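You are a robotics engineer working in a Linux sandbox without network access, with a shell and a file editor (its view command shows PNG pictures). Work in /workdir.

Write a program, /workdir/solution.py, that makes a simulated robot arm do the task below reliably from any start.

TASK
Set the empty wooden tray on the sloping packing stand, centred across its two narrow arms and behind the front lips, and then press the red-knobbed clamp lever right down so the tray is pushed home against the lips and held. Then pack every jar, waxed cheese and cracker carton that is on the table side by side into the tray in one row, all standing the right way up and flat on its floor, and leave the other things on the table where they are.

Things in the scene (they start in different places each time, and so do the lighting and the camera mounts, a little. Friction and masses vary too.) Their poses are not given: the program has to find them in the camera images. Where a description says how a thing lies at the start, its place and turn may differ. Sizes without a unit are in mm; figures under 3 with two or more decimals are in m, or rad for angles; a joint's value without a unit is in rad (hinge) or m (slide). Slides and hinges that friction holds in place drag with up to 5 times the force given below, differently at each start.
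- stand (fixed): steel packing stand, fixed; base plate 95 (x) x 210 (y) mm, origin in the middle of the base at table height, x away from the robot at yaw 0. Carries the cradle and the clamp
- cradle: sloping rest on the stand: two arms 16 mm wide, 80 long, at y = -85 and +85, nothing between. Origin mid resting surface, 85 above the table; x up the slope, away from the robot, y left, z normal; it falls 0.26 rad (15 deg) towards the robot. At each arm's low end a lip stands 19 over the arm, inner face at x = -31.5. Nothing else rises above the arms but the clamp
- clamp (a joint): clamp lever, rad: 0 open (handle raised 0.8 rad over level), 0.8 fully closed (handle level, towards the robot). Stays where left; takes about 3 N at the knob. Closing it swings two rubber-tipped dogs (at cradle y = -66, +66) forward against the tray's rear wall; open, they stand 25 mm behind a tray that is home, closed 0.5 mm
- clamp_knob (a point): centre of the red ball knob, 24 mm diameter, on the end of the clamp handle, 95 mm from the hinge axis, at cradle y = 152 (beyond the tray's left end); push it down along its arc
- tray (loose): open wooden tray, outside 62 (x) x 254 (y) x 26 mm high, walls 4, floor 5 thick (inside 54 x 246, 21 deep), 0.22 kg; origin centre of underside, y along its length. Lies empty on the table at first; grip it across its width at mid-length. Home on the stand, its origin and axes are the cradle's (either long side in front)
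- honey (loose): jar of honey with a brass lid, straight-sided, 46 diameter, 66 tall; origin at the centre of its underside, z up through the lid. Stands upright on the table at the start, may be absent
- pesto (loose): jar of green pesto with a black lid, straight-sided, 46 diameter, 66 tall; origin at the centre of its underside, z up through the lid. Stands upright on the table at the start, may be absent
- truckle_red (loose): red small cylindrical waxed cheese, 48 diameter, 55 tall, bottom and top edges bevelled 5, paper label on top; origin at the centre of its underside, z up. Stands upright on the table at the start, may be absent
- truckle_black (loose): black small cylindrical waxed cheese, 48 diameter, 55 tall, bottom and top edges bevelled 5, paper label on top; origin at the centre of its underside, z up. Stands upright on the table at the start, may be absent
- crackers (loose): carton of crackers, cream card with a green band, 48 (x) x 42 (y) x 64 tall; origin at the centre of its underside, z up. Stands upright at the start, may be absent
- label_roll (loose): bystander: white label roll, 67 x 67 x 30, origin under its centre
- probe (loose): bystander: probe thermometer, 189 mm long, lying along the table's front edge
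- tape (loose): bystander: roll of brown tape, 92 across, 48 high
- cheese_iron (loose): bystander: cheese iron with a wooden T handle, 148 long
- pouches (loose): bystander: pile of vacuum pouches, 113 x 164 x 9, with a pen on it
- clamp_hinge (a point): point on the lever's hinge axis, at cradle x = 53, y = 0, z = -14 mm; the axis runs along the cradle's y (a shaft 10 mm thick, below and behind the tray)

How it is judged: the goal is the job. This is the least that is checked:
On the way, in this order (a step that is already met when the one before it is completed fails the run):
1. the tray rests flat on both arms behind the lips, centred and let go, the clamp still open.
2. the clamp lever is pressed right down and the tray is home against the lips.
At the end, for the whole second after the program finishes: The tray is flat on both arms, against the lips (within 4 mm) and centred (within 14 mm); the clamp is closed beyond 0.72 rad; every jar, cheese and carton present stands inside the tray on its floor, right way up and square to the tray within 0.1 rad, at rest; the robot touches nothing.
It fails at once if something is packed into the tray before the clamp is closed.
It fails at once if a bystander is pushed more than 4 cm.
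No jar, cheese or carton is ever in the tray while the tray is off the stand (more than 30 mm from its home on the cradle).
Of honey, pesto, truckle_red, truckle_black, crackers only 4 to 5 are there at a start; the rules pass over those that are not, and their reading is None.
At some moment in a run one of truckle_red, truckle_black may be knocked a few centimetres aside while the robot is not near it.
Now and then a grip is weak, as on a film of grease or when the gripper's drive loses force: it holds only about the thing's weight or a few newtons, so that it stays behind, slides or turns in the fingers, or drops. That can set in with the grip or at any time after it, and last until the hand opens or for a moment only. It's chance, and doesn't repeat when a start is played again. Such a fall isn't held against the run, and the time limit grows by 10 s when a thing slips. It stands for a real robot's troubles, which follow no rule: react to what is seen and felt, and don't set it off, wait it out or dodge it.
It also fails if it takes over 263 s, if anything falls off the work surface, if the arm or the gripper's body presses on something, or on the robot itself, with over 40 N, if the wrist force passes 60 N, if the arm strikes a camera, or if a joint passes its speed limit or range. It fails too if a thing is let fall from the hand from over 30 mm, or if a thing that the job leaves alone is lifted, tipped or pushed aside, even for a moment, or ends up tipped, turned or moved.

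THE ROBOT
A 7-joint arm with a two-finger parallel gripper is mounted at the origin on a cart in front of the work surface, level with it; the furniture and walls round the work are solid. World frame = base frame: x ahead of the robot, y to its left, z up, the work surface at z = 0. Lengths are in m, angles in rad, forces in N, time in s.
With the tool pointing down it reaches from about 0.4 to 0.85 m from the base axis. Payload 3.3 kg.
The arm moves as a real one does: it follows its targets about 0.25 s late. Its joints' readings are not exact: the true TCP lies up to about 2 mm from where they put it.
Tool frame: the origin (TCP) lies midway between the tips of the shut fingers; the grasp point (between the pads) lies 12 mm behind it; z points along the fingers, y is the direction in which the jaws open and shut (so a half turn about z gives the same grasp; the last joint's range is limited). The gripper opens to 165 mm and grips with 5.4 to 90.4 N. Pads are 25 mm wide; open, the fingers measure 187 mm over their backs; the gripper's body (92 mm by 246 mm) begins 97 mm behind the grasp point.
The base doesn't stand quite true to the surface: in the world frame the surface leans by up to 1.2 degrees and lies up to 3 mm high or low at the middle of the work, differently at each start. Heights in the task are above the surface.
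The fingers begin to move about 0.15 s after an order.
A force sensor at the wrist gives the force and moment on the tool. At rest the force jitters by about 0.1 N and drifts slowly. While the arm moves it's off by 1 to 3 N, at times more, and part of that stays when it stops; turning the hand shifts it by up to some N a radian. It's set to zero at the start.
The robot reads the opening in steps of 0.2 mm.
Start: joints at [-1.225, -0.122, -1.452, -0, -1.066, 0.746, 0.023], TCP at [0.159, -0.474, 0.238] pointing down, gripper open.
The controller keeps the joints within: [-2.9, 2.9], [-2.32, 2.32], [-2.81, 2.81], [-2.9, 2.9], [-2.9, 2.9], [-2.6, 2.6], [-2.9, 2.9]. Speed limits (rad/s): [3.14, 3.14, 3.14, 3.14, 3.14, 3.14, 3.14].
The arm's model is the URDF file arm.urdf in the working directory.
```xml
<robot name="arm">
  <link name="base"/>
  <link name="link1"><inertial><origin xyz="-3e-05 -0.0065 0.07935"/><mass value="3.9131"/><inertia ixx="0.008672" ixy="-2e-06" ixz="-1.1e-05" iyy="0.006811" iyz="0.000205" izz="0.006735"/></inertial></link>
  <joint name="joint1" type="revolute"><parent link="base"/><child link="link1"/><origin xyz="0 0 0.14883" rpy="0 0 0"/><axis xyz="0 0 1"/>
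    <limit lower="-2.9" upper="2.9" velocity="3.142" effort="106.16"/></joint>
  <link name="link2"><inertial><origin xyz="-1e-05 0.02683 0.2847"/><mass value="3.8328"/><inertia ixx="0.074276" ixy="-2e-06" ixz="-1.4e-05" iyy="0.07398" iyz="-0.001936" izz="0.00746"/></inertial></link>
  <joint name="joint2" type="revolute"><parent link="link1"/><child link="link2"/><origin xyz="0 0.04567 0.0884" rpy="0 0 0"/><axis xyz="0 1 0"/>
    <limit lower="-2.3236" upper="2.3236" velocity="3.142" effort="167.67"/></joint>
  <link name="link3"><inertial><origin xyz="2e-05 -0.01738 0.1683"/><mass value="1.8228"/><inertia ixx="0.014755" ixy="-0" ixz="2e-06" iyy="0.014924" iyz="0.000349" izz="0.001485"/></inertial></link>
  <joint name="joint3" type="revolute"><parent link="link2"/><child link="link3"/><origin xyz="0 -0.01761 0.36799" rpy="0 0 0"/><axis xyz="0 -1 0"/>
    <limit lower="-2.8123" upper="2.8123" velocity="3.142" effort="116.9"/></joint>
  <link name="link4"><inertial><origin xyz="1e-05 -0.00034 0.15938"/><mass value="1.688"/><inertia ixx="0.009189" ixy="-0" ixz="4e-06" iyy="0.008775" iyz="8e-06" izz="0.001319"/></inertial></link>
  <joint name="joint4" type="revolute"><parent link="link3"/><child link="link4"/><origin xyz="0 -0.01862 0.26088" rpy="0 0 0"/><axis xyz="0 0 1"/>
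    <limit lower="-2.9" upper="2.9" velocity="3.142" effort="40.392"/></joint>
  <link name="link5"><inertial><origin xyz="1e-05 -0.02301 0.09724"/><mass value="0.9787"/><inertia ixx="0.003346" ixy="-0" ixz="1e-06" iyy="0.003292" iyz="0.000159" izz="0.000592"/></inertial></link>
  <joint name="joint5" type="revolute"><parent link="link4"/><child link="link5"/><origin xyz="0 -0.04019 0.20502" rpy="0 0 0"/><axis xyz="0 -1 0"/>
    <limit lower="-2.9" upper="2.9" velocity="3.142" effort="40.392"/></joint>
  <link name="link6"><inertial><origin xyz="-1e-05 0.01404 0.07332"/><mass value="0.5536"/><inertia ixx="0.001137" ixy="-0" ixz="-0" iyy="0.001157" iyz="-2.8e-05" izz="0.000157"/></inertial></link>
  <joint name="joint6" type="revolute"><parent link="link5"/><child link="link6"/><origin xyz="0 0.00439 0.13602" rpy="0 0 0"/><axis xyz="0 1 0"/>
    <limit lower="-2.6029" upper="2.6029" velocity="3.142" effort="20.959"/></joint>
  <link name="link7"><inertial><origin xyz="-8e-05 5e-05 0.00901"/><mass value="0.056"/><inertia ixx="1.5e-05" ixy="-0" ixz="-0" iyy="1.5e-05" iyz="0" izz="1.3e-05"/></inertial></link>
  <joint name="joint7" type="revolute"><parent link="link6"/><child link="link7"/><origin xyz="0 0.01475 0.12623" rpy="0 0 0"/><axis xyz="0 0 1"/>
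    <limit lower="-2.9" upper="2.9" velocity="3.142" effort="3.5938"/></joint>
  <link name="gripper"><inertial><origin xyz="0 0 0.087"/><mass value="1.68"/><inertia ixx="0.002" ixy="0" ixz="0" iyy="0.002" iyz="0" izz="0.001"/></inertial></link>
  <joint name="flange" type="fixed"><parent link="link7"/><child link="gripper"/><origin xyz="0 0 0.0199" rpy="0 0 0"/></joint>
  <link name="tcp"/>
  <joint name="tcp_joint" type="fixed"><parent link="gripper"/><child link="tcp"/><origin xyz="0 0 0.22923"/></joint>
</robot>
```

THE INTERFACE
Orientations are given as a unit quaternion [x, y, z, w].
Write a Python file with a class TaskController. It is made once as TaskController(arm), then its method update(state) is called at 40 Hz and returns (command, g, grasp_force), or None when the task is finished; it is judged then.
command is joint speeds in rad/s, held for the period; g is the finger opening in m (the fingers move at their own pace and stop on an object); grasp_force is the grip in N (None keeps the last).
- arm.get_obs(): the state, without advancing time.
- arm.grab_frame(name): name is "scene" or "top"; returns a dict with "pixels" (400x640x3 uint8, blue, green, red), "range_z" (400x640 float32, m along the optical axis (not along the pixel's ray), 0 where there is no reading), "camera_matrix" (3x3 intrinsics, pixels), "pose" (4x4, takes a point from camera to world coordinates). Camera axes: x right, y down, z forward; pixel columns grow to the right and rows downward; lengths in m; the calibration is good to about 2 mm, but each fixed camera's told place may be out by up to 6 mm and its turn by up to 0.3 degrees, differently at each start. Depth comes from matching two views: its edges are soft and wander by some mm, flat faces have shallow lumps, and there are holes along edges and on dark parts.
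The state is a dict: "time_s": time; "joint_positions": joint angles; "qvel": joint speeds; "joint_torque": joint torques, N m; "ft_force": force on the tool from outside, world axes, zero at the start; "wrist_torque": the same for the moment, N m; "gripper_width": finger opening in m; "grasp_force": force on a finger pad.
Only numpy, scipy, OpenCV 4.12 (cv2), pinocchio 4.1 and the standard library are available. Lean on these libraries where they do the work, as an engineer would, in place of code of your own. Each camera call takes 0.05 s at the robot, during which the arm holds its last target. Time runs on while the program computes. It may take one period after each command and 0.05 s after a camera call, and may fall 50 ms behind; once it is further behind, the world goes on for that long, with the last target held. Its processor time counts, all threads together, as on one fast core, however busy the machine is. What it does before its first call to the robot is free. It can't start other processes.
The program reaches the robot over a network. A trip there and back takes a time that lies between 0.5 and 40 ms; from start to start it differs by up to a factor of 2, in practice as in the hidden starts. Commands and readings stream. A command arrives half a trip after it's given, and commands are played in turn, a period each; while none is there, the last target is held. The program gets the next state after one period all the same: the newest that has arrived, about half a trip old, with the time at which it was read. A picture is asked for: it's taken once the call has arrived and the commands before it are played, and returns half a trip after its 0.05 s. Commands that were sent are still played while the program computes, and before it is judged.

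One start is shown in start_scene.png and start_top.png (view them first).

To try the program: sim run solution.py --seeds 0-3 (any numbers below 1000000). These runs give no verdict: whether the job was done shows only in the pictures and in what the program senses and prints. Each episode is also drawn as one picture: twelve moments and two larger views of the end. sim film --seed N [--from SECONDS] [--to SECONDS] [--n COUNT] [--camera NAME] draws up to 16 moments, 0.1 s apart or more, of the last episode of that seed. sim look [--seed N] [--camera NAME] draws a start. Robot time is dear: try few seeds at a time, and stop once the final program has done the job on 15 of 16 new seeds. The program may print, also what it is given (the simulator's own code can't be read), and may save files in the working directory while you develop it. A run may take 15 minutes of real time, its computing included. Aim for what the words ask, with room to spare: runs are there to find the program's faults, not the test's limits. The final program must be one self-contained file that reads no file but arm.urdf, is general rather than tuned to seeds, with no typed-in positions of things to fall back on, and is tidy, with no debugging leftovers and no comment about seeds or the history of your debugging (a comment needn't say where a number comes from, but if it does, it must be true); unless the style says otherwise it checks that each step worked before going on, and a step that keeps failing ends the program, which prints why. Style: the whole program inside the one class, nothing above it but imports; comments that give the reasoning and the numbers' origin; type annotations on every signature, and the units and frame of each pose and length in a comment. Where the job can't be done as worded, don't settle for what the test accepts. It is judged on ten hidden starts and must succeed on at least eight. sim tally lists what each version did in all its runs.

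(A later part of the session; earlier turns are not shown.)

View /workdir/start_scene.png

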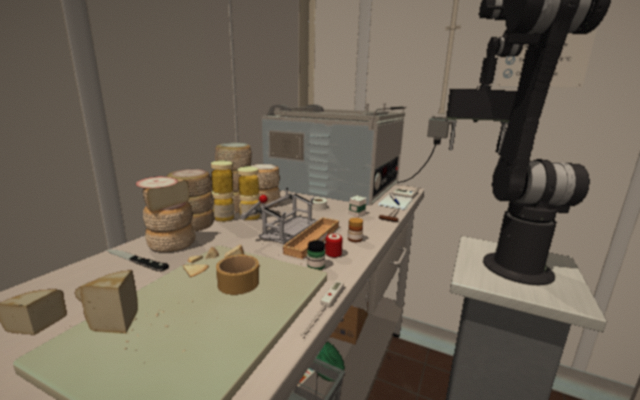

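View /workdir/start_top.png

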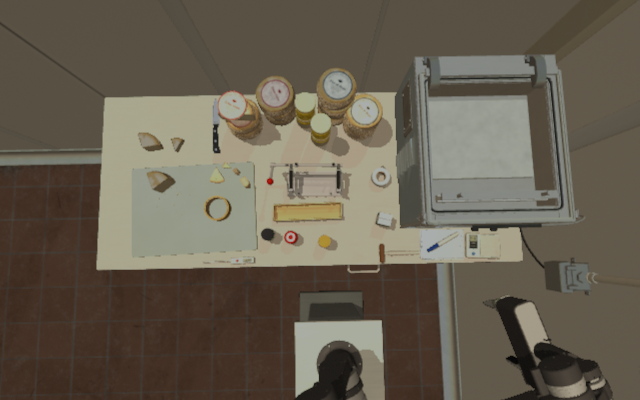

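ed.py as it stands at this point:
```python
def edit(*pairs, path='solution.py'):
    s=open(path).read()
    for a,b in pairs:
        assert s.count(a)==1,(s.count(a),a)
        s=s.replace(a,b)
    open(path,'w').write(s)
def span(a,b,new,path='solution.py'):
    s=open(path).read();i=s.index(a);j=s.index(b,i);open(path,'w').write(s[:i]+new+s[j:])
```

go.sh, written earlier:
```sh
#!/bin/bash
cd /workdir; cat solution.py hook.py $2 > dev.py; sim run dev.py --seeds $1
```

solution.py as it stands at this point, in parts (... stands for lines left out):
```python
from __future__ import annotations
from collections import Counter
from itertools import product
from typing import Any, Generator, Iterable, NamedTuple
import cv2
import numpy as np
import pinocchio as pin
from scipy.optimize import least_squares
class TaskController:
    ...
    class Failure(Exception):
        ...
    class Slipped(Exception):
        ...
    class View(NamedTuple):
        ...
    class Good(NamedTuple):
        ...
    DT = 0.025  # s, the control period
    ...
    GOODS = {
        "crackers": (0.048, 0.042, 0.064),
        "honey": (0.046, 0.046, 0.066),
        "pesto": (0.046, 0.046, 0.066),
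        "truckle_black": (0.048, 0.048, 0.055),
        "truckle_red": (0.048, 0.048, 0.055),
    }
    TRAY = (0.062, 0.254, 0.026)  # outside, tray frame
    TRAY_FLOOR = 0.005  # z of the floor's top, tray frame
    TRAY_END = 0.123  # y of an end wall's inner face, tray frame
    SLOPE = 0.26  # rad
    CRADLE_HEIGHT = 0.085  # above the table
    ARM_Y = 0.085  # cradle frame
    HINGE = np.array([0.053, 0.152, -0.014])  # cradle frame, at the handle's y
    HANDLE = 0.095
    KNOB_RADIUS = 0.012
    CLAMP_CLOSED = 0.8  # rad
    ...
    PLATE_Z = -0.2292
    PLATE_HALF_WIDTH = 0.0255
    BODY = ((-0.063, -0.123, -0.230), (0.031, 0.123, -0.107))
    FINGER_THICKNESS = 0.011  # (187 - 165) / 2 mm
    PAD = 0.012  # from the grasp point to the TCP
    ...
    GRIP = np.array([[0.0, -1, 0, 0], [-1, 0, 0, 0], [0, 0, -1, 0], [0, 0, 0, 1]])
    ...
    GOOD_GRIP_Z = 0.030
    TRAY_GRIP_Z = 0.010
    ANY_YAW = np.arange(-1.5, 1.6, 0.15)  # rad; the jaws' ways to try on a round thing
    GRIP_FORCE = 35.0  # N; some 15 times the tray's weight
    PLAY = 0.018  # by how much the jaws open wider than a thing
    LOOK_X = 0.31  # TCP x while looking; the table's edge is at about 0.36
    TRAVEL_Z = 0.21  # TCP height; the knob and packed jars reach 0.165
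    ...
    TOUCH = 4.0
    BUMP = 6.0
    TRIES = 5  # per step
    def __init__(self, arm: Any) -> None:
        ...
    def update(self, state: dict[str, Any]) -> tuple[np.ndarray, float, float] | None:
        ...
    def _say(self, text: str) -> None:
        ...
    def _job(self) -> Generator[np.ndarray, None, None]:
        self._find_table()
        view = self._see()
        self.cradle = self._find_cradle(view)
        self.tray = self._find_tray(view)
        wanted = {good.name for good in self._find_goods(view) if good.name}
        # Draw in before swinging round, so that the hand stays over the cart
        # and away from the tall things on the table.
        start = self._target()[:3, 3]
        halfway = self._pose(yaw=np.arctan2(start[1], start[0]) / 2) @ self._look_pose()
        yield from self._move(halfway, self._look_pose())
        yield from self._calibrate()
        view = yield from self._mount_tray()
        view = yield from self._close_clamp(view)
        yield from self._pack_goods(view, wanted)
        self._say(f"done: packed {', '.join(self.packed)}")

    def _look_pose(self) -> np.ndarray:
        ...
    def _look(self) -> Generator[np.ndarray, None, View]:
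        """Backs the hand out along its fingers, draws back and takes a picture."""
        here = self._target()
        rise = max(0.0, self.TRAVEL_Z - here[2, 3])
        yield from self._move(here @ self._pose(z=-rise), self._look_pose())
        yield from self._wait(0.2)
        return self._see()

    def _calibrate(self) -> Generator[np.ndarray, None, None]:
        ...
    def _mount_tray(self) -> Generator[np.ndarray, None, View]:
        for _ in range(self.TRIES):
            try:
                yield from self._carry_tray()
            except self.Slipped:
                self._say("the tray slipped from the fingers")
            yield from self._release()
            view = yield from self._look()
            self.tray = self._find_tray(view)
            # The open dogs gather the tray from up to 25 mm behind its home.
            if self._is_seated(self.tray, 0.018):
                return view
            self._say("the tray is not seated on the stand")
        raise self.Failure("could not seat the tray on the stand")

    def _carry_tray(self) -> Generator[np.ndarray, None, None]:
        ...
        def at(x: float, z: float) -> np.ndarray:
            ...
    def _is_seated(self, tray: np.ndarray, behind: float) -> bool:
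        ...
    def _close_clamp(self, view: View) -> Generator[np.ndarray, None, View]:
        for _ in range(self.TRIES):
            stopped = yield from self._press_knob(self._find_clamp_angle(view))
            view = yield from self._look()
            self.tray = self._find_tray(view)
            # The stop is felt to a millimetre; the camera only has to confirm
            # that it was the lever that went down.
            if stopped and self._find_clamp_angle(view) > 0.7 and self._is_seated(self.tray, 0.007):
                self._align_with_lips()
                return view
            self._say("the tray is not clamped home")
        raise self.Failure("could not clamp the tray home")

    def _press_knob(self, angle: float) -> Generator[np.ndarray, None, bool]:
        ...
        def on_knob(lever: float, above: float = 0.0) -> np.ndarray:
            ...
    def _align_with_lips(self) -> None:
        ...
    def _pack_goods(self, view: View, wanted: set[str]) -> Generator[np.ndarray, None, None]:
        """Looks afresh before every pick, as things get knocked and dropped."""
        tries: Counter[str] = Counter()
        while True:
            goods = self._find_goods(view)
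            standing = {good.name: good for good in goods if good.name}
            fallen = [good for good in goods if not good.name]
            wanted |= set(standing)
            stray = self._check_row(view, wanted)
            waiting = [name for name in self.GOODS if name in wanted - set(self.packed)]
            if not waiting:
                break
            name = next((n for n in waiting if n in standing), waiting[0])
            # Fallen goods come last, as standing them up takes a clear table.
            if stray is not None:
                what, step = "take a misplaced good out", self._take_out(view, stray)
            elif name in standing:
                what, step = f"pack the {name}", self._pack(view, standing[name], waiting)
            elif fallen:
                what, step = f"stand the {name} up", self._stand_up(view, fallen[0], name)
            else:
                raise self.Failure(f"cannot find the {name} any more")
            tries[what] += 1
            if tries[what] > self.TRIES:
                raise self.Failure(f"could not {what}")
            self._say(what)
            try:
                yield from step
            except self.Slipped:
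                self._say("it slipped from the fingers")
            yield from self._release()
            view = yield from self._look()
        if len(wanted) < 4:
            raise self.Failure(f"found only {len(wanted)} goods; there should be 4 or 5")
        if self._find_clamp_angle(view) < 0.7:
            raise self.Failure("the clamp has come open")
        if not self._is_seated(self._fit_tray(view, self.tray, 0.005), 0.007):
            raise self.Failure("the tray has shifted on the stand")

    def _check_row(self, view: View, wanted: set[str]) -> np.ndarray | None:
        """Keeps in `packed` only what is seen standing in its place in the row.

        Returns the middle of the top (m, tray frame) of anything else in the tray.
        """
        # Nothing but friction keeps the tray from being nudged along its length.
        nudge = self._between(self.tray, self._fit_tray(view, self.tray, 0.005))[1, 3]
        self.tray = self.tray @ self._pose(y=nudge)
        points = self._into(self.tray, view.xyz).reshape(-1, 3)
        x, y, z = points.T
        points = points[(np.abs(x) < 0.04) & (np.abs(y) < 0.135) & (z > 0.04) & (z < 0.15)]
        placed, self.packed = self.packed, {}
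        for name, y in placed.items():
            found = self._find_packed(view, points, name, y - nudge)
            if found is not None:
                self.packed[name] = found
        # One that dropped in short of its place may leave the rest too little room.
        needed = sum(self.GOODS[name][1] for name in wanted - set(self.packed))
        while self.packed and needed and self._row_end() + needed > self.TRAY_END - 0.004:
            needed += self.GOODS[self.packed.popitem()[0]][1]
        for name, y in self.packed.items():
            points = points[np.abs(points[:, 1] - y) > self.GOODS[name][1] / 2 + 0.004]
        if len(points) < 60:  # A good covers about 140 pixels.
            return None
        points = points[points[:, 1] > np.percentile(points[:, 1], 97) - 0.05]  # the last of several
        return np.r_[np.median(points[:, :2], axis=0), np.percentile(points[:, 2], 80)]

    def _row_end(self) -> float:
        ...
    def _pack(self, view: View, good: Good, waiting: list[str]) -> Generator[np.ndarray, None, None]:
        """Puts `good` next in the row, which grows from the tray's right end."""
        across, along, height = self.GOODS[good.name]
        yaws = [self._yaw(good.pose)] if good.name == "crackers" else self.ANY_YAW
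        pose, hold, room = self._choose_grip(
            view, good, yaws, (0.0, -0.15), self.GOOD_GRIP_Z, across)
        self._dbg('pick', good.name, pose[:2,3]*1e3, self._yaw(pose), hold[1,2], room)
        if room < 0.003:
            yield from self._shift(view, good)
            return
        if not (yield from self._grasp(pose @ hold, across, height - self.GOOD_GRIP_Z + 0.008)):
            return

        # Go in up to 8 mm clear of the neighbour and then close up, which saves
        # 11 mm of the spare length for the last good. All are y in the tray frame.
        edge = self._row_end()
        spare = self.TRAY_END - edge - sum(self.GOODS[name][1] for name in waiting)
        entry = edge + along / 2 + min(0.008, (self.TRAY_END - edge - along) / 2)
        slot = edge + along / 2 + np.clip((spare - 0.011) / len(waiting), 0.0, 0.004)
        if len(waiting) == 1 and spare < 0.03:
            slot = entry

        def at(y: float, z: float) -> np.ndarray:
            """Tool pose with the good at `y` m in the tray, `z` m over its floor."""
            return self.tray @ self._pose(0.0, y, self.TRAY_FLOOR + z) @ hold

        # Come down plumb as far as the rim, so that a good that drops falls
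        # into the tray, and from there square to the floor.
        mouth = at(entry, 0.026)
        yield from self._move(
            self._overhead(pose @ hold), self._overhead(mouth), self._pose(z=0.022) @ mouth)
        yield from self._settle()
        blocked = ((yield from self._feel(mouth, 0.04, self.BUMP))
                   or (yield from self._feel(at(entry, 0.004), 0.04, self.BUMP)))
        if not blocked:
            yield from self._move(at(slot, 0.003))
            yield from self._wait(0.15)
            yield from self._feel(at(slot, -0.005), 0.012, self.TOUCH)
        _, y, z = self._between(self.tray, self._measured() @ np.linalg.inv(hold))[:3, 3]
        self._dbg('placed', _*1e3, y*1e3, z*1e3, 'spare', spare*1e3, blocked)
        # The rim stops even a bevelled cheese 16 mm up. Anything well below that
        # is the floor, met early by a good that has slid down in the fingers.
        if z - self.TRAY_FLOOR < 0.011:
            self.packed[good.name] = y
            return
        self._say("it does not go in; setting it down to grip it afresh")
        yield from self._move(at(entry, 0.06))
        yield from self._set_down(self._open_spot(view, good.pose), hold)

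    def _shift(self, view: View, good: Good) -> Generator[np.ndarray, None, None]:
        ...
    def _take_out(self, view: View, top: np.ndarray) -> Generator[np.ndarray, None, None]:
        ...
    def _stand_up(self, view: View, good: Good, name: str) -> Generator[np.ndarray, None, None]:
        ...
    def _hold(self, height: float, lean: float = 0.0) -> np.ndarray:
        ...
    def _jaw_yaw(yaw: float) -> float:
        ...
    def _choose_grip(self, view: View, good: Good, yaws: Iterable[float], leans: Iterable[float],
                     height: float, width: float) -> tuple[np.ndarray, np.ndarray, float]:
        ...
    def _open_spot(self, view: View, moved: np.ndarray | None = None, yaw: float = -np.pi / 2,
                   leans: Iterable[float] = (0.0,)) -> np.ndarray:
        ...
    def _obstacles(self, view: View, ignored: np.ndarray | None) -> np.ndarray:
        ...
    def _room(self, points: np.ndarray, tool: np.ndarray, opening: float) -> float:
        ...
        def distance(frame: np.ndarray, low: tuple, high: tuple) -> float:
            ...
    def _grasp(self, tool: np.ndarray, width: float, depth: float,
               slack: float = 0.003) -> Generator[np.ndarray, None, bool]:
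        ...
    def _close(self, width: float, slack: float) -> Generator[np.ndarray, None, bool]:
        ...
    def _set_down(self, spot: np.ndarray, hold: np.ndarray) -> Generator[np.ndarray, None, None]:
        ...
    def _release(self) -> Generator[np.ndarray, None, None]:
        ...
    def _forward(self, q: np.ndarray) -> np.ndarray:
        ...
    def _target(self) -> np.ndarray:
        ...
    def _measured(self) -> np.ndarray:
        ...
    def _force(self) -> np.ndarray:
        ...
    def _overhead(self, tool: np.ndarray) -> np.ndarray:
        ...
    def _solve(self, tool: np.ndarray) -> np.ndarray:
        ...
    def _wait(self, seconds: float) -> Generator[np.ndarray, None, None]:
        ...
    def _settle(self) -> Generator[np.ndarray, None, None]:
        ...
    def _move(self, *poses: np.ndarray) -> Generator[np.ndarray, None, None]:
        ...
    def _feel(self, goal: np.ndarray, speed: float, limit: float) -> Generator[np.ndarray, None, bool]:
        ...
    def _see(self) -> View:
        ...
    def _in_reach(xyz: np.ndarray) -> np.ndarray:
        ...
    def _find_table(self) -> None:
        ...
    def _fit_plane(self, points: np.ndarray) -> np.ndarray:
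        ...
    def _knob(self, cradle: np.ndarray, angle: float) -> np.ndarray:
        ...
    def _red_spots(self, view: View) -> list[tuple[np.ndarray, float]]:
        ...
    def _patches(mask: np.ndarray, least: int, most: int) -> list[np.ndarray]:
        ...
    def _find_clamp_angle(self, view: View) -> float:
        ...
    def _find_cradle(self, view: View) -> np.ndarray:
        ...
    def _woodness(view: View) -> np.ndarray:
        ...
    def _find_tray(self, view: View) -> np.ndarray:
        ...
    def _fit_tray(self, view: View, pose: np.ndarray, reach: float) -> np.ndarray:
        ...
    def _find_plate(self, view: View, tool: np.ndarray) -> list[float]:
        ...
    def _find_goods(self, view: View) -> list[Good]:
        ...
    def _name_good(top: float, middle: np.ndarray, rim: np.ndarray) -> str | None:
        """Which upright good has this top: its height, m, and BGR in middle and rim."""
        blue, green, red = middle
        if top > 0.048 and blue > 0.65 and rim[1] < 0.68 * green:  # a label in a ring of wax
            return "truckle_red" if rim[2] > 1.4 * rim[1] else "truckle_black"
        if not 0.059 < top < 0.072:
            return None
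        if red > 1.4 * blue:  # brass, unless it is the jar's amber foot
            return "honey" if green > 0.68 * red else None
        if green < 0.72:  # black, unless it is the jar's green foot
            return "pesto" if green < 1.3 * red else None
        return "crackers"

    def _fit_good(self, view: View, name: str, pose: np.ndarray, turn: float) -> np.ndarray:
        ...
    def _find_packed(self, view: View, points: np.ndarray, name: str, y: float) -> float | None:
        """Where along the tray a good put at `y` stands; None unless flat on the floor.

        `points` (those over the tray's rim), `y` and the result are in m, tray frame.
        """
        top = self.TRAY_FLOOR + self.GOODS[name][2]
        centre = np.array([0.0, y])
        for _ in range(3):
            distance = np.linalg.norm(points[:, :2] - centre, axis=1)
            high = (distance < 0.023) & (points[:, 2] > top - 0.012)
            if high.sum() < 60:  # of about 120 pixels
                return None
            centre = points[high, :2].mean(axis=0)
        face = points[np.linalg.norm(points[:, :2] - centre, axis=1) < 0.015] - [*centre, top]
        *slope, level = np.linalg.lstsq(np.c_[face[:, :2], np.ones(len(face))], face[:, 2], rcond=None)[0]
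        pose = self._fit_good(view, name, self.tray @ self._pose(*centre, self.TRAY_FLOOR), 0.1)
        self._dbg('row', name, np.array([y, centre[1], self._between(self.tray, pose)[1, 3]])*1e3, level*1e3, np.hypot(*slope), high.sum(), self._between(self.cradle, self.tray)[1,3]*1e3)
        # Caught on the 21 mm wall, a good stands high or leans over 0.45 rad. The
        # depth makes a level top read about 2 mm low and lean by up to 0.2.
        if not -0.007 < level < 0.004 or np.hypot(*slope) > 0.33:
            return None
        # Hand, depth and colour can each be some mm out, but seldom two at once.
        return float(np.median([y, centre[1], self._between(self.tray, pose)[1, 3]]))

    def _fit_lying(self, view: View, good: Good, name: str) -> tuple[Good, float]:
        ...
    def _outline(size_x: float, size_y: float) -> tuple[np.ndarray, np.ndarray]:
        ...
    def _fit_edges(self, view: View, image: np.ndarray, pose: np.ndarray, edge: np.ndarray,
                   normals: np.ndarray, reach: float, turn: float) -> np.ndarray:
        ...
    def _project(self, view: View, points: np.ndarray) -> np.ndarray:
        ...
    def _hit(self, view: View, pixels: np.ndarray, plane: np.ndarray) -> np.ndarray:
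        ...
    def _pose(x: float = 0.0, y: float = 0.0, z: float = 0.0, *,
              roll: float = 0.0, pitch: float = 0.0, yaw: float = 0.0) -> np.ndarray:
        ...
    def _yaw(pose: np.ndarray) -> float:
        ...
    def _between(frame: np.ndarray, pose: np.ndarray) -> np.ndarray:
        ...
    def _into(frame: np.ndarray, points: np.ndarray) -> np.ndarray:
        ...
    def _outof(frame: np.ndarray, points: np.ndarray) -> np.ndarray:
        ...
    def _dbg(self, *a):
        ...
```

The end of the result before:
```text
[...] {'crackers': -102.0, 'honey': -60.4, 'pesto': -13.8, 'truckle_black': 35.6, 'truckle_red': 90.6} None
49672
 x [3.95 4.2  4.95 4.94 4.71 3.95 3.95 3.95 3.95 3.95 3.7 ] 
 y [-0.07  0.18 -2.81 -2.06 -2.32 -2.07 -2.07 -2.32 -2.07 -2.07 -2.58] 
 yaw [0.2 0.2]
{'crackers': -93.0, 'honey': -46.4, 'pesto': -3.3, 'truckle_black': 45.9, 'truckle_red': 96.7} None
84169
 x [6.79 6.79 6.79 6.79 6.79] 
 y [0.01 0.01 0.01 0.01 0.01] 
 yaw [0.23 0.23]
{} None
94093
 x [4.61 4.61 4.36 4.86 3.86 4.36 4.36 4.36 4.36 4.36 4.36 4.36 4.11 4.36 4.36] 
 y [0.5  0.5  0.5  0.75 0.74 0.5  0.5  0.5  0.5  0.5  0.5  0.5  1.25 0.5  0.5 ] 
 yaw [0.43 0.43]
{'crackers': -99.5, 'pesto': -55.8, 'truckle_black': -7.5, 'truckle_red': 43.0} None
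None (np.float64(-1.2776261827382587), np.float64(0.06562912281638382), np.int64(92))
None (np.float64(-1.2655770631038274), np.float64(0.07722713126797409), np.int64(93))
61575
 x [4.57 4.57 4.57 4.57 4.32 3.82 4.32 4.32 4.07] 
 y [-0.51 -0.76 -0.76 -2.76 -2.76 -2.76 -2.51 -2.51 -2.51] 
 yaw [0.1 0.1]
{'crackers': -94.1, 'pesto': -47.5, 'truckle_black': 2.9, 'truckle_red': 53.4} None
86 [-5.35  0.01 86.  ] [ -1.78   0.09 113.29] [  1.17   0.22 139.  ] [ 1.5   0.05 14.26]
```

```bash
cd /workdir; python3 - <<'E'
from ed import *
edit(('''        nudge = self._between(self.tray, self._fit_tray(view, self.tray, 0.005))[1, 3]
''','''        # With an end hidden by goods, less than 3 mm is within the fit's noise.
        nudge = self._between(self.tray, self._fit_tray(view, self.tray, 0.005))[1, 3]
        nudge = nudge if abs(nudge) > 0.003 else 0.0
'''),("-0.007 < level","-0.008 < level"),
('''        # Come down plumb as far as the rim, so that a good that drops falls
        # into the tray, and from there square to the floor.
''','''        # Lift it just over the other goods and climb on the way. Come down plumb
        # as far as the rim, so that a good that drops falls into the tray, and
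        # from there square to the floor.
'''),
('''        yield from self._move(
            self._overhead(pose @ hold), self._overhead(mouth), self._pose(z=0.022) @ mouth)
''','''        yield from self._move(
            pose @ self._pose(z=0.1) @ hold, self._overhead(self._pose(-0.07) @ mouth),
            self._overhead(mouth), self._pose(z=0.018) @ mouth)
'''))
E
cat > inj2.py <<'E'


_Logged = TaskController
class TaskController(_Logged):
    """Test only: lets go of the tray mid-carry, and stops once it is clamped."""
    def _pack_goods(s, view, wanted):
        print([(g.name,g.top) for g in s._find_goods(view)]); yield s.q
    def update(s, st):
        r=super().update(st)
        if not hasattr(s,'_delay'):
            s._delay=np.random.default_rng(int(abs(s._views[0][3][0,3])*1e9)).uniform(.8,2.6); s._t0=None; print('DELAY',s._delay)
        if r is not None:
            if s.holding and s._t0 is None: s._t0=st['time_s']
            if s._t0 and 0<st['time_s']-s._t0-s._delay<.3: return r[0],.064,r[2]
        return r
E
time ./go.sh 9-12 inj2.py | grep -v " good [a-z]\| plate \| clamp 0"
```

```text
seed 9: ran (39.12 s, 1.01 s of it while the program computed)
  peaks (forces smoothed over 0.04 s; joint_speed as a share of its limit): {'wrist_N': 23.36, 'joint_speed': 0.57}
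  printed:
    DELAY 1.0222351533857312
    6.6 calib [6.34 2.24 0.17] [-5.94  0.72 -1.27 -1.01]
    11.1 WEAK 0.000 0.063 [591.22  55.35 132.85]
    [ 11.5 s] the tray slipped from the fingers
    14.2 tray in cradle [-124.91   11.52  -54.69] 8.278
    [ 14.2 s] the tray is not seated on the stand
    23.8 tray down -1.256
    26.0 lips True -0.981
    29.6 tray in cradle [0.71 0.4  0.  ] 0.201
    35.5 pressed 0.875 [-6.32 -1.92 20.4 ] -1.993
    37.3 tray in cradle [0.89 0.41 0.  ] 0.081
    37.3 miss -1.495
    [('honey', 0.0644195659728829), ('truckle_red', 0.05522809606954482), ('crackers', 0.06430435200315276), ('truckle_black', 0.057911411001319024), ('pesto', 0.0636385803380668)]
    [ 37.8 s] done: packed 
    LOG 64796
seed 10: ran (25.45 s, 1.04 s of it while the program computed)
  peaks (forces smoothed over 0.04 s; joint_speed as a share of its limit): {'wrist_N': 34.14, 'joint_speed': 0.57}
  printed:
    DELAY 1.6901638052351706
    6.8 calib [ 0.76  1.69 -3.58] [-0.48  3.9  -1.55  3.27]
    12.2 WEAK 0.014 0.063 [629.31  67.37 147.73]
    12.5 WEAK 14.471 0.053 [648.42  65.1  137.61]
    [ 13.1 s] the tray slipped from the fingers
    15.7 tray in cradle [16.72 -0.91  0.  ] 2.663
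    21.8 pressed 0.887 [-7.   -0.84 20.63] -3.346
    23.7 tray in cradle [0.91 0.52 0.  ] 0.216
    [('truckle_black', 0.05483133106172877), ('honey', 0.06513195267392224), ('crackers', 0.0626221923026985), ('truckle_red', 0.05365944247766796)]
    [ 24.1 s] done: packed 
    LOG 95178
seed 11: ran (25.17 s, 0.97 s of it while the program computed)
  peaks (forces smoothed over 0.04 s; joint_speed as a share of its limit): {'wrist_N': 23.01, 'joint_speed': 0.57}
  printed:
    DELAY 1.9335885334664416
    6.5 calib [-7.46 -0.24 -5.27] [ 7.36  5.42 -0.88  5.08]
    12.3 WEAK 0.178 0.063 [656.85  -5.57 143.31]
    [ 13.0 s] the tray slipped from the fingers
    15.5 tray in cradle [3.84 0.4  0.  ] 0.306
    21.4 pressed 0.860 [-5.95 -0.79 20.2 ] -0.933
    23.2 tray in cradle [ 2.43  0.43 -0.  ] 0.236
    [('pesto', 0.0634334555538516), ('truckle_red', 0.05778732292256139), ('honey', 0.06301298747474826), ('truckle_black', 0.0533771519749181)]
    [ 23.8 s] done: packed 
    LOG 53314
seed 12: ran (25.9 s, 1.07 s of it while the program computed)
  peaks (forces smoothed over 0.04 s; joint_speed as a share of its limit): {'wrist_N': 24.24, 'joint_speed': 0.57}
  printed:
    DELAY 2.3142717802240123
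    6.8 calib [-1.13  3.19 -1.95] [ 1.61  2.27 -3.32  1.62]
    13.0 WEAK 0.038 0.063 [687.58  53.38 126.54]
    [ 13.4 s] the tray slipped from the fingers
    16.0 tray in cradle [ 6.05 -0.2   0.  ] -0.223
    22.3 pressed 0.892 [-8.6  -2.05 20.46] -2.639
    24.2 tray in cradle [ 2.56 -0.09  0.  ] -0.285
    [('honey', 0.06274193625260693), ('crackers', 0.05920691100888098), ('truckle_black', 0.054512443204306815), ('truckle_red', 0.05480459932361781)]
    [ 24.6 s] done: packed 
    LOG 33120
seed 9 drawn, picture: /workdir/pics/film_23_9.png
seed 10 drawn, picture: /workdir/pics/film_23_10.png
seed 11 drawn, picture: /workdir/pics/film_23_11.png
seed 12 drawn, picture: /workdir/pics/film_23_12.png
4 run

real	3m2.948s
user	0m0.045s
sys	0m0.028s
```

```bash
cd /workdir; python3 - <<'E'
from ed import *
edit(("if top > 0.048 and blue","if top > 0.050 and blue"),
("if not 0.059 < top < 0.072:","if not 0.055 < top < 0.073:"),
('''# black, unless it is the jar's green foot
            return "pesto" if green < 1.3 * red else None''','''# black, unless it is the jar's green foot or a cheese's
            return "pesto" if green < 1.3 * red and top > 0.0595 else None'''),
('''            goods = self._find_goods(view)
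            standing = {good.name: good for good in goods if good.name}
            fallen = [good for good in goods if not good.name]
            wanted |= set(standing)
            stray = self._check_row(view, wanted)
            waiting = [name for name in self.GOODS if name in wanted - set(self.packed)]
            if not waiting:
                break
''','''            stray = self._check_row(view, wanted)
            goods = self._find_goods(view)
            if len(goods) + len(self.packed) > len(wanted):  # one was missed at first
                wanted |= {good.name for good in goods if good.name}
            waiting = [name for name in self.GOODS if name in wanted - set(self.packed)]
            if not waiting:
                break
            standing = {good.name: good for good in goods if good.name in waiting}
            fallen = [good._replace(name=None) for good in goods if good.name not in waiting]
'''),
('''        for _ in range(self.TRIES):
            try:
                yield from self._carry_tray()''','''        for attempt in range(self.TRIES):
            try:
                yield from self._carry_tray()'''),
('''            if self._is_seated(self.tray, 0.018):
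                return view
            self._say("the tray is not seated on the stand")
''','''            if not self._is_seated(self.tray, 0.018):
                self._say("the tray is not seated on the stand")
            elif self.lips_x is None and attempt < 2:
                self._say("the lips were not felt; setting the tray again")
            else:
                return view
'''))
E
time ./go.sh 13-18 | grep -v " good [a-z]\| plate \| clamp 0\|pack the"
```

```text
seed 13: ran (101.82 s, 1.94 s of it while the program computed)
  peaks (forces smoothed over 0.04 s; joint_speed as a share of its limit): {'wrist_N': 23.96, 'joint_speed': 0.62}
  printed:
    6.5 calib [3.34 2.76 1.76] [-2.9  -1.11 -2.23 -2.37]
    14.4 tray down -2.136
    16.5 lips True -0.196
    19.9 tray in cradle [1.72 0.51 0.  ] 0.363
    25.8 pressed 0.882 [-8.51 -0.68 20.33] -4.009
    27.6 tray in cradle [0.16 0.42 0.  ] 1.309
    27.6 miss -1.798
    27.6 pick crackers [520.73 242.22] -0.442 0.000 0.016
    39.8 placed -0.258 -101.457 0.570 spare 16.000 False
    42.4 row crackers [-101.46 -100.77 -101.51] -6.270 0.112 116 0.417
    42.4 pick honey [ 487.06 -138.97] -0.000 -0.149 0.017
    54.3 placed -0.272 -56.099 1.111 spare 15.457 False
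    56.9 row crackers [-101.46  -99.8  -101.56] -4.410 0.086 128 0.417
    56.9 row honey [-56.1  -59.02 -60.27] -3.315 0.068 98 0.417
    56.9 pick pesto [486.7  125.77] -0.000 0.000 0.034
    69.0 placed -0.262 -11.335 0.891 spare 17.018 False
    71.6 row crackers [-101.46  -99.04 -101.56] -3.648 0.070 130 0.417
    71.6 row honey [-59.02 -58.21 -60.96] -4.154 0.041 101 0.417
    71.6 row pesto [-11.34 -13.35 -12.1 ] -3.188 0.085 93 0.417
    71.6 pick truckle_black [478.65  44.83] -0.000 0.000 0.021
    83.1 placed -0.247 37.466 1.095 spare 16.099 False
    85.7 row crackers [-101.46  -98.6  -101.59] -3.412 0.068 128 0.417
    85.7 row honey [-59.02 -59.49 -61.24] -3.527 0.031 101 0.417
    85.7 row pesto [-12.1  -12.85 -12.6 ] -3.236 0.042 97 0.417
    85.7 row truckle_black [37.47 37.35 37.1 ] -1.809 0.091 111 0.417
    85.7 pick truckle_red [470.85  -3.29] -0.000 0.000 0.034
    97.5 placed -0.251 92.150 1.400 spare 13.647 False
    100.1 row crackers [-101.46  -99.17 -101.65] -5.629 0.085 122 0.417
    100.1 row honey [-59.49 -60.84 -61.09] -3.486 0.038 103 0.417
    100.1 row pesto [-12.6  -12.03 -12.78] -3.471 0.123 96 0.417
    100.1 row truckle_black [37.35 36.82 37.32] -1.204 0.081 107 0.417
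    100.1 row truckle_red [92.15 91.97 92.72] -1.064 0.078 109 0.417
    100.1 tray in cradle [0.4  0.93 0.  ] 1.658
    [100.1 s] done: packed crackers, honey, pesto, truckle_black, truckle_red
    LOG 92501
seed 14: ran (88.35 s, 1.88 s of it while the program computed)
  peaks (forces smoothed over 0.04 s; joint_speed as a share of its limit): {'wrist_N': 22.9, 'joint_speed': 0.59}
  printed:
    6.5 calib [-1.4   8.01  0.3 ] [ 2.6   0.36 -8.13 -0.97]
    14.0 tray down -0.604
    16.0 lips True 0.135
    19.6 tray in cradle [ 2.61  1.5  -0.  ] 0.099
    26.1 pressed 0.907 [-4.69 -1.11 20.53] -3.490
    28.0 tray in cradle [2.36 1.54 0.  ] 0.210
    28.0 miss -2.042
    28.0 pick crackers [439.56  55.69] 0.229 0.000 0.045
    40.2 placed -0.306 -98.075 2.785 spare 62.000 False
    43.0 row crackers [-98.07 -95.91 -96.66] -1.769 0.044 128 1.539
    43.0 pick pesto [542.55 -89.47] -0.150 0.000 0.017
    54.7 placed -0.263 -48.706 2.661 spare 56.655 False
    57.5 row crackers [-96.66 -96.7  -96.7 ] -2.172 0.038 128 1.539
    57.5 row pesto [-48.71 -48.3  -46.8 ] -0.087 0.052 88 1.539
    57.5 pick truckle_black [ 449.21 -107.31] -0.000 -0.149 0.026
    69.4 placed -0.071 2.213 3.082 spare 52.296 False
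    72.2 row crackers [-96.7  -95.78 -96.53] -2.543 0.037 132 1.539
    72.2 row pesto [-48.3  -47.87 -46.62] -1.575 0.151 80 1.539
    72.2 row truckle_black [2.21 4.28 3.28] -2.842 0.118 116 1.539
    72.2 pick truckle_red [483.75 243.73] -0.000 0.000 0.040
    83.7 placed -0.175 55.073 3.072 spare 47.717 False
    86.5 row crackers [-96.53 -96.74 -96.49] -2.058 0.108 130 1.539
    86.5 row pesto [-47.87 -48.15 -46.9 ] -0.939 0.056 94 1.539
    86.5 row truckle_black [3.28 5.18 3.68] -3.013 0.099 113 1.539
    86.5 row truckle_red [55.07 57.47 55.72] 0.722 0.113 107 1.539
    86.5 tray in cradle [2.12 0.04 0.  ] 0.099
    [ 86.5 s] done: packed crackers, pesto, truckle_black, truckle_red
    LOG 16466
seed 15: ran (101.87 s, 1.89 s of it while the program computed)
  peaks (forces smoothed over 0.04 s; joint_speed as a share of its limit): {'wrist_N': 23.05, 'joint_speed': 0.58}
  printed:
    6.5 calib [-1.23  2.85  2.  ] [ 1.63 -2.61 -3.   -1.41]
    14.2 tray down -0.397
    16.4 lips True -1.010
    19.8 tray in cradle [0.87 0.53 0.  ] -0.040
    26.1 pressed 0.885 [-4.81  0.99 20.6 ] -2.591
    28.0 tray in cradle [ 1.12  0.55 -0.  ] -0.040
    28.0 miss -1.689
    28.0 pick crackers [518.61 244.4 ] -0.646 0.000 0.015
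    39.7 placed -0.266 -101.299 2.606 spare 16.000 False
    42.3 row crackers [-101.3  -100.55  -99.56] -3.673 0.037 116 0.552
    42.3 pick honey [487.89 158.35] -0.000 0.000 0.033
    54.2 placed -0.131 -55.870 2.932 spare 14.545 False
    56.8 row crackers [-100.55  -98.06  -99.56] -3.854 0.023 126 0.552
    56.8 row honey [-55.87 -58.61 -58.36] -4.970 0.075 107 0.552
    56.8 pick pesto [ 501.46 -138.29] -0.300 -0.149 0.018
    68.5 placed 0.412 -10.685 3.067 spare 16.362 False
    71.1 row crackers [ -99.56  -97.98 -100.23] -4.108 0.017 128 0.552
    71.1 row honey [-58.36 -59.36 -59.36] -3.558 0.055 120 0.552
    71.1 row pesto [-10.68 -12.28 -10.78] -2.690 0.125 102 0.552
    71.1 pick truckle_black [538.68  47.58] 0.600 0.000 0.019
    83.4 placed 0.638 37.908 3.296 spare 14.776 False
    86.0 row crackers [ -99.56  -97.68 -100.18] -4.084 0.023 130 0.552
    86.0 row honey [-59.36 -60.87 -59.12] -4.595 0.075 114 0.552
    86.0 row pesto [-10.78 -12.99 -11.74] -2.509 0.141 105 0.552
    86.0 row truckle_black [37.91 34.36 37.86] -0.756 0.061 105 0.552
    86.0 pick truckle_red [468.46 -19.47] -0.000 0.000 0.025
    97.6 placed -0.256 92.128 4.046 spare 13.142 False
    100.2 row crackers [ -99.56  -98.01 -100.26] -3.834 0.028 125 0.552
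    100.2 row honey [-59.36 -61.78 -59.28] -4.948 0.044 106 0.552
    100.2 row pesto [-11.74 -12.56 -11.56] -2.611 0.133 105 0.552
    100.2 row truckle_black [37.86 34.74 37.99] -0.068 0.069 106 0.552
    100.2 row truckle_red [92.13 88.84 92.59] -1.090 0.127 134 0.552
    100.2 tray in cradle [ 1.12 -1.2   0.  ] 0.183
    [100.2 s] done: packed crackers, honey, pesto, truckle_black, truckle_red
    LOG 60963
seed 16: ran (89.09 s, 2.05 s of it while the program computed)
  peaks (forces smoothed over 0.04 s; joint_speed as a share of its limit): {'wrist_N': 23.4, 'joint_speed': 0.61}
  printed:
    6.8 calib [-3.35 -3.2  -2.94] [2.84 3.81 2.67 2.05]
    14.5 tray down -0.759
    16.7 lips True -1.278
    20.1 tray in cradle [0.56 0.97 0.  ] 0.460
    26.2 pressed 0.890 [-6.88  0.96 20.34] -2.247
    28.0 tray in cradle [0.26 0.72 0.  ] 0.743
    28.0 miss -2.146
    28.0 pick crackers [460.83  76.04] -2.094 0.000 0.045
    40.9 placed -0.300 -98.080 2.097 spare 62.000 False
    43.5 row crackers [-98.08 -98.92 -99.42] -1.275 0.043 130 0.715
    43.5 pick pesto [440.28 243.61] -0.000 0.000 0.018
    55.9 placed -0.250 -51.006 1.520 spare 58.922 False
    58.6 row crackers [-98.92 -98.16 -99.16] -2.169 0.056 132 0.715
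    58.6 row pesto [-51.01 -51.42 -52.42] -1.684 0.065 88 0.715
    58.6 pick truckle_black [517.24 200.9 ] -0.000 0.000 0.036
    70.5 placed -0.237 -0.569 1.767 spare 55.423 False
    73.2 row crackers [-98.92 -98.63 -99.13] -2.121 0.053 125 0.715
    73.2 row pesto [-51.42 -52.03 -53.53] -1.777 0.126 105 0.715
    73.2 row truckle_black [-0.57 -3.46 -1.96] -0.584 0.079 105 0.715
    73.2 pick truckle_red [471.34 -51.49] -0.000 0.000 0.027
    84.8 placed -0.190 50.014 2.998 spare 52.959 False
    87.4 row crackers [-98.92 -97.71 -99.21] -2.053 0.052 132 0.715
    87.4 row pesto [-52.03 -52.09 -53.34] -1.680 0.112 89 0.715
    87.4 row truckle_black [-1.96 -3.84 -1.84] -0.862 0.096 103 0.715
    87.4 row truckle_red [50.01 49.74 50.74] 0.707 0.122 120 0.715
    87.4 tray in cradle [0.26 0.97 0.  ] 0.394
    [ 87.4 s] done: packed crackers, pesto, truckle_black, truckle_red
    LOG 89834
seed 17: ran (101.71 s, 2.39 s of it while the program computed)
  peaks (forces smoothed over 0.04 s; joint_speed as a share of its limit): {'wrist_N': 22.9, 'joint_speed': 0.58}
  printed:
    6.8 calib [-4.56  2.64 -5.6 ] [ 4.94  5.72 -3.3   5.44]
    14.4 tray down 3.513
    16.6 lips True -0.905
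    20.1 tray in cradle [ 0.16 -1.05 -0.  ] 0.256
    26.3 pressed 0.872 [-4.89  0.63 20.1 ] -1.320
    28.2 tray in cradle [ 0.4  -1.05 -0.  ] 0.367
    28.2 miss -1.354
    28.2 pick crackers [420.12 -48.76] -0.745 0.000 0.045
    34.6 WEAK 10.339 0.048 [541.95 -39.96 184.31]
    39.1 placed -0.207 -100.830 6.145 spare 16.000 False
    41.7 row crackers [-100.83 -102.26 -100.51] -2.750 0.055 120 -1.047
    41.7 pick honey [ 481.69 -157.11] -0.150 -0.149 0.006
    53.8 placed -0.201 -55.876 0.951 spare 14.830 False
    56.4 row crackers [-100.83  -99.26 -100.26] -3.432 0.011 130 -1.047
    56.4 row honey [-55.88 -56.91 -59.41] -2.217 0.131 104 -1.047
    56.4 pick pesto [446.51 185.88] -0.000 0.000 0.029
    68.5 placed -0.226 -9.794 2.206 spare 14.913 False
    71.2 row crackers [-100.26  -98.49 -100.24] -2.511 0.072 132 -1.047
    71.2 row honey [-56.91 -57.3  -56.8 ] -2.128 0.084 116 -1.047
    71.2 row pesto [ -9.79 -12.23 -10.48] -0.888 0.094 122 -1.047
    71.2 pick truckle_black [457.59 250.92] -0.000 0.000 0.034
    83.1 placed 0.239 38.039 2.687 spare 14.481 False
    85.7 row crackers [-100.24  -98.66 -100.41] -2.549 0.033 127 -1.047
    85.7 row honey [-56.91 -59.83 -56.58] -2.726 0.080 108 -1.047
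    85.7 row pesto [-10.48 -11.14 -11.64] -0.806 0.108 114 -1.047
    85.7 row truckle_black [38.04 34.   37.  ] -1.488 0.122 113 -1.047
    85.7 pick truckle_red [479.09  65.83] -0.000 0.000 0.042
    97.3 placed -0.187 91.702 2.654 spare 13.997 False
    100.0 row crackers [-100.24  -99.24 -100.49] -2.529 0.046 134 -1.047
    100.0 row honey [-56.91 -59.61 -57.11] -2.401 0.112 119 -1.047
    100.0 row pesto [-11.14 -10.68 -11.43] -1.647 0.115 121 -1.047
    100.0 row truckle_black [37.   33.15 37.15] -3.040 0.094 107 -1.047
    100.0 row truckle_red [91.7  91.06 91.81] -3.864 0.012 105 -1.047
    100.0 tray in cradle [ 0.9  -0.79 -0.  ] 0.591
    [100.0 s] done: packed crackers, honey, pesto, truckle_black, truckle_red
    LOG 26669
seed 18: ran (102.67 s, 2.58 s of it while the program computed)
  peaks (forces smoothed over 0.04 s; joint_speed as a share of its limit): {'wrist_N': 22.31, 'joint_speed': 0.58}
  printed:
    6.9 calib [ 2.17  5.14 -7.18] [-1.36  7.27 -4.76  7.09]
    14.6 tray down -0.645
    16.8 lips True -0.720
    20.2 tray in cradle [ 0.96  0.29 -0.  ] 0.143
    26.5 pressed 0.877 [-3.53  0.04 20.2 ] -1.112
    28.4 tray in cradle [ 0.55 -0.34 -0.  ] -0.256
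    28.4 miss -1.154
    28.4 pick crackers [494.1 161.8] -1.726 0.000 0.018
    40.7 placed -0.236 -102.389 3.320 spare 16.000 False
    43.3 row crackers [-102.39 -102.32 -102.57] -1.164 0.093 124 -0.340
    43.3 pick honey [477.17 249.44] -0.000 0.000 0.036
    55.4 placed -0.144 -56.599 3.449 spare 16.389 False
    58.0 row crackers [-102.39 -101.59 -102.85] -1.674 0.166 131 -0.340
    58.0 row honey [-56.6  -58.59 -60.34] -2.992 0.240 86 -0.340
    58.0 pick pesto [478.39 -25.92] -0.000 0.000 0.018
    70.0 placed 0.109 -10.901 2.423 spare 16.593 False
    72.5 row crackers [-102.39 -101.78 -103.03] -1.654 0.108 127 -0.340
    72.5 row honey [-58.59 -58.75 -60.  ] -2.449 0.194 102 -0.340
    72.5 row pesto [-10.9  -12.3  -11.55] 0.019 0.035 114 -0.340
    72.5 pick truckle_black [ 517.73 -108.23] -0.450 -0.149 0.013
    84.1 placed 0.533 36.847 2.099 spare 15.555 False
    86.7 row crackers [-102.39 -102.36 -102.87] -1.902 0.181 126 -0.340
    86.7 row honey [-58.75 -58.61 -59.86] -2.414 0.168 96 -0.340
    86.7 row pesto [-11.55 -12.28 -12.53] 0.214 0.047 117 -0.340
    86.7 row truckle_black [36.85 37.69 38.69] 0.062 0.047 112 -0.340
    86.7 pick truckle_red [449.96  37.31] -0.000 0.000 0.045
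    98.4 placed 0.004 92.120 2.763 spare 13.312 False
    101.0 row crackers [-102.39 -101.09 -102.85] -1.618 0.110 130 -0.340
    101.0 row honey [-58.75 -58.26 -60.01] -2.711 0.191 99 -0.340
    101.0 row pesto [-12.28 -11.55 -12.55] 0.492 0.078 123 -0.340
    101.0 row truckle_black [37.69 37.81 38.56] -0.154 0.034 107 -0.340
    101.0 row truckle_red [92.12 89.36 92.86] 0.717 0.123 108 -0.340
    101.0 tray in cradle [ 0.55 -0.34 -0.  ] -0.144
    [101.0 s] done: packed crackers, honey, pesto, truckle_black, truckle_red
    LOG 13363
seed 13 drawn, picture: /workdir/pics/film_29_13.png
seed 14 drawn, picture: /workdir/pics/film_29_14.png
seed 15 drawn, picture: /workdir/pics/film_29_15.png
seed 16 drawn, picture: /workdir/pics/film_29_16.png
seed 17 drawn, picture: /workdir/pics/film_29_17.png
seed 18 drawn, picture: /workdir/pics/film_29_18.png
6 run

real	12m38.063s
user	0m0.045s
sys	0m0.042s
```

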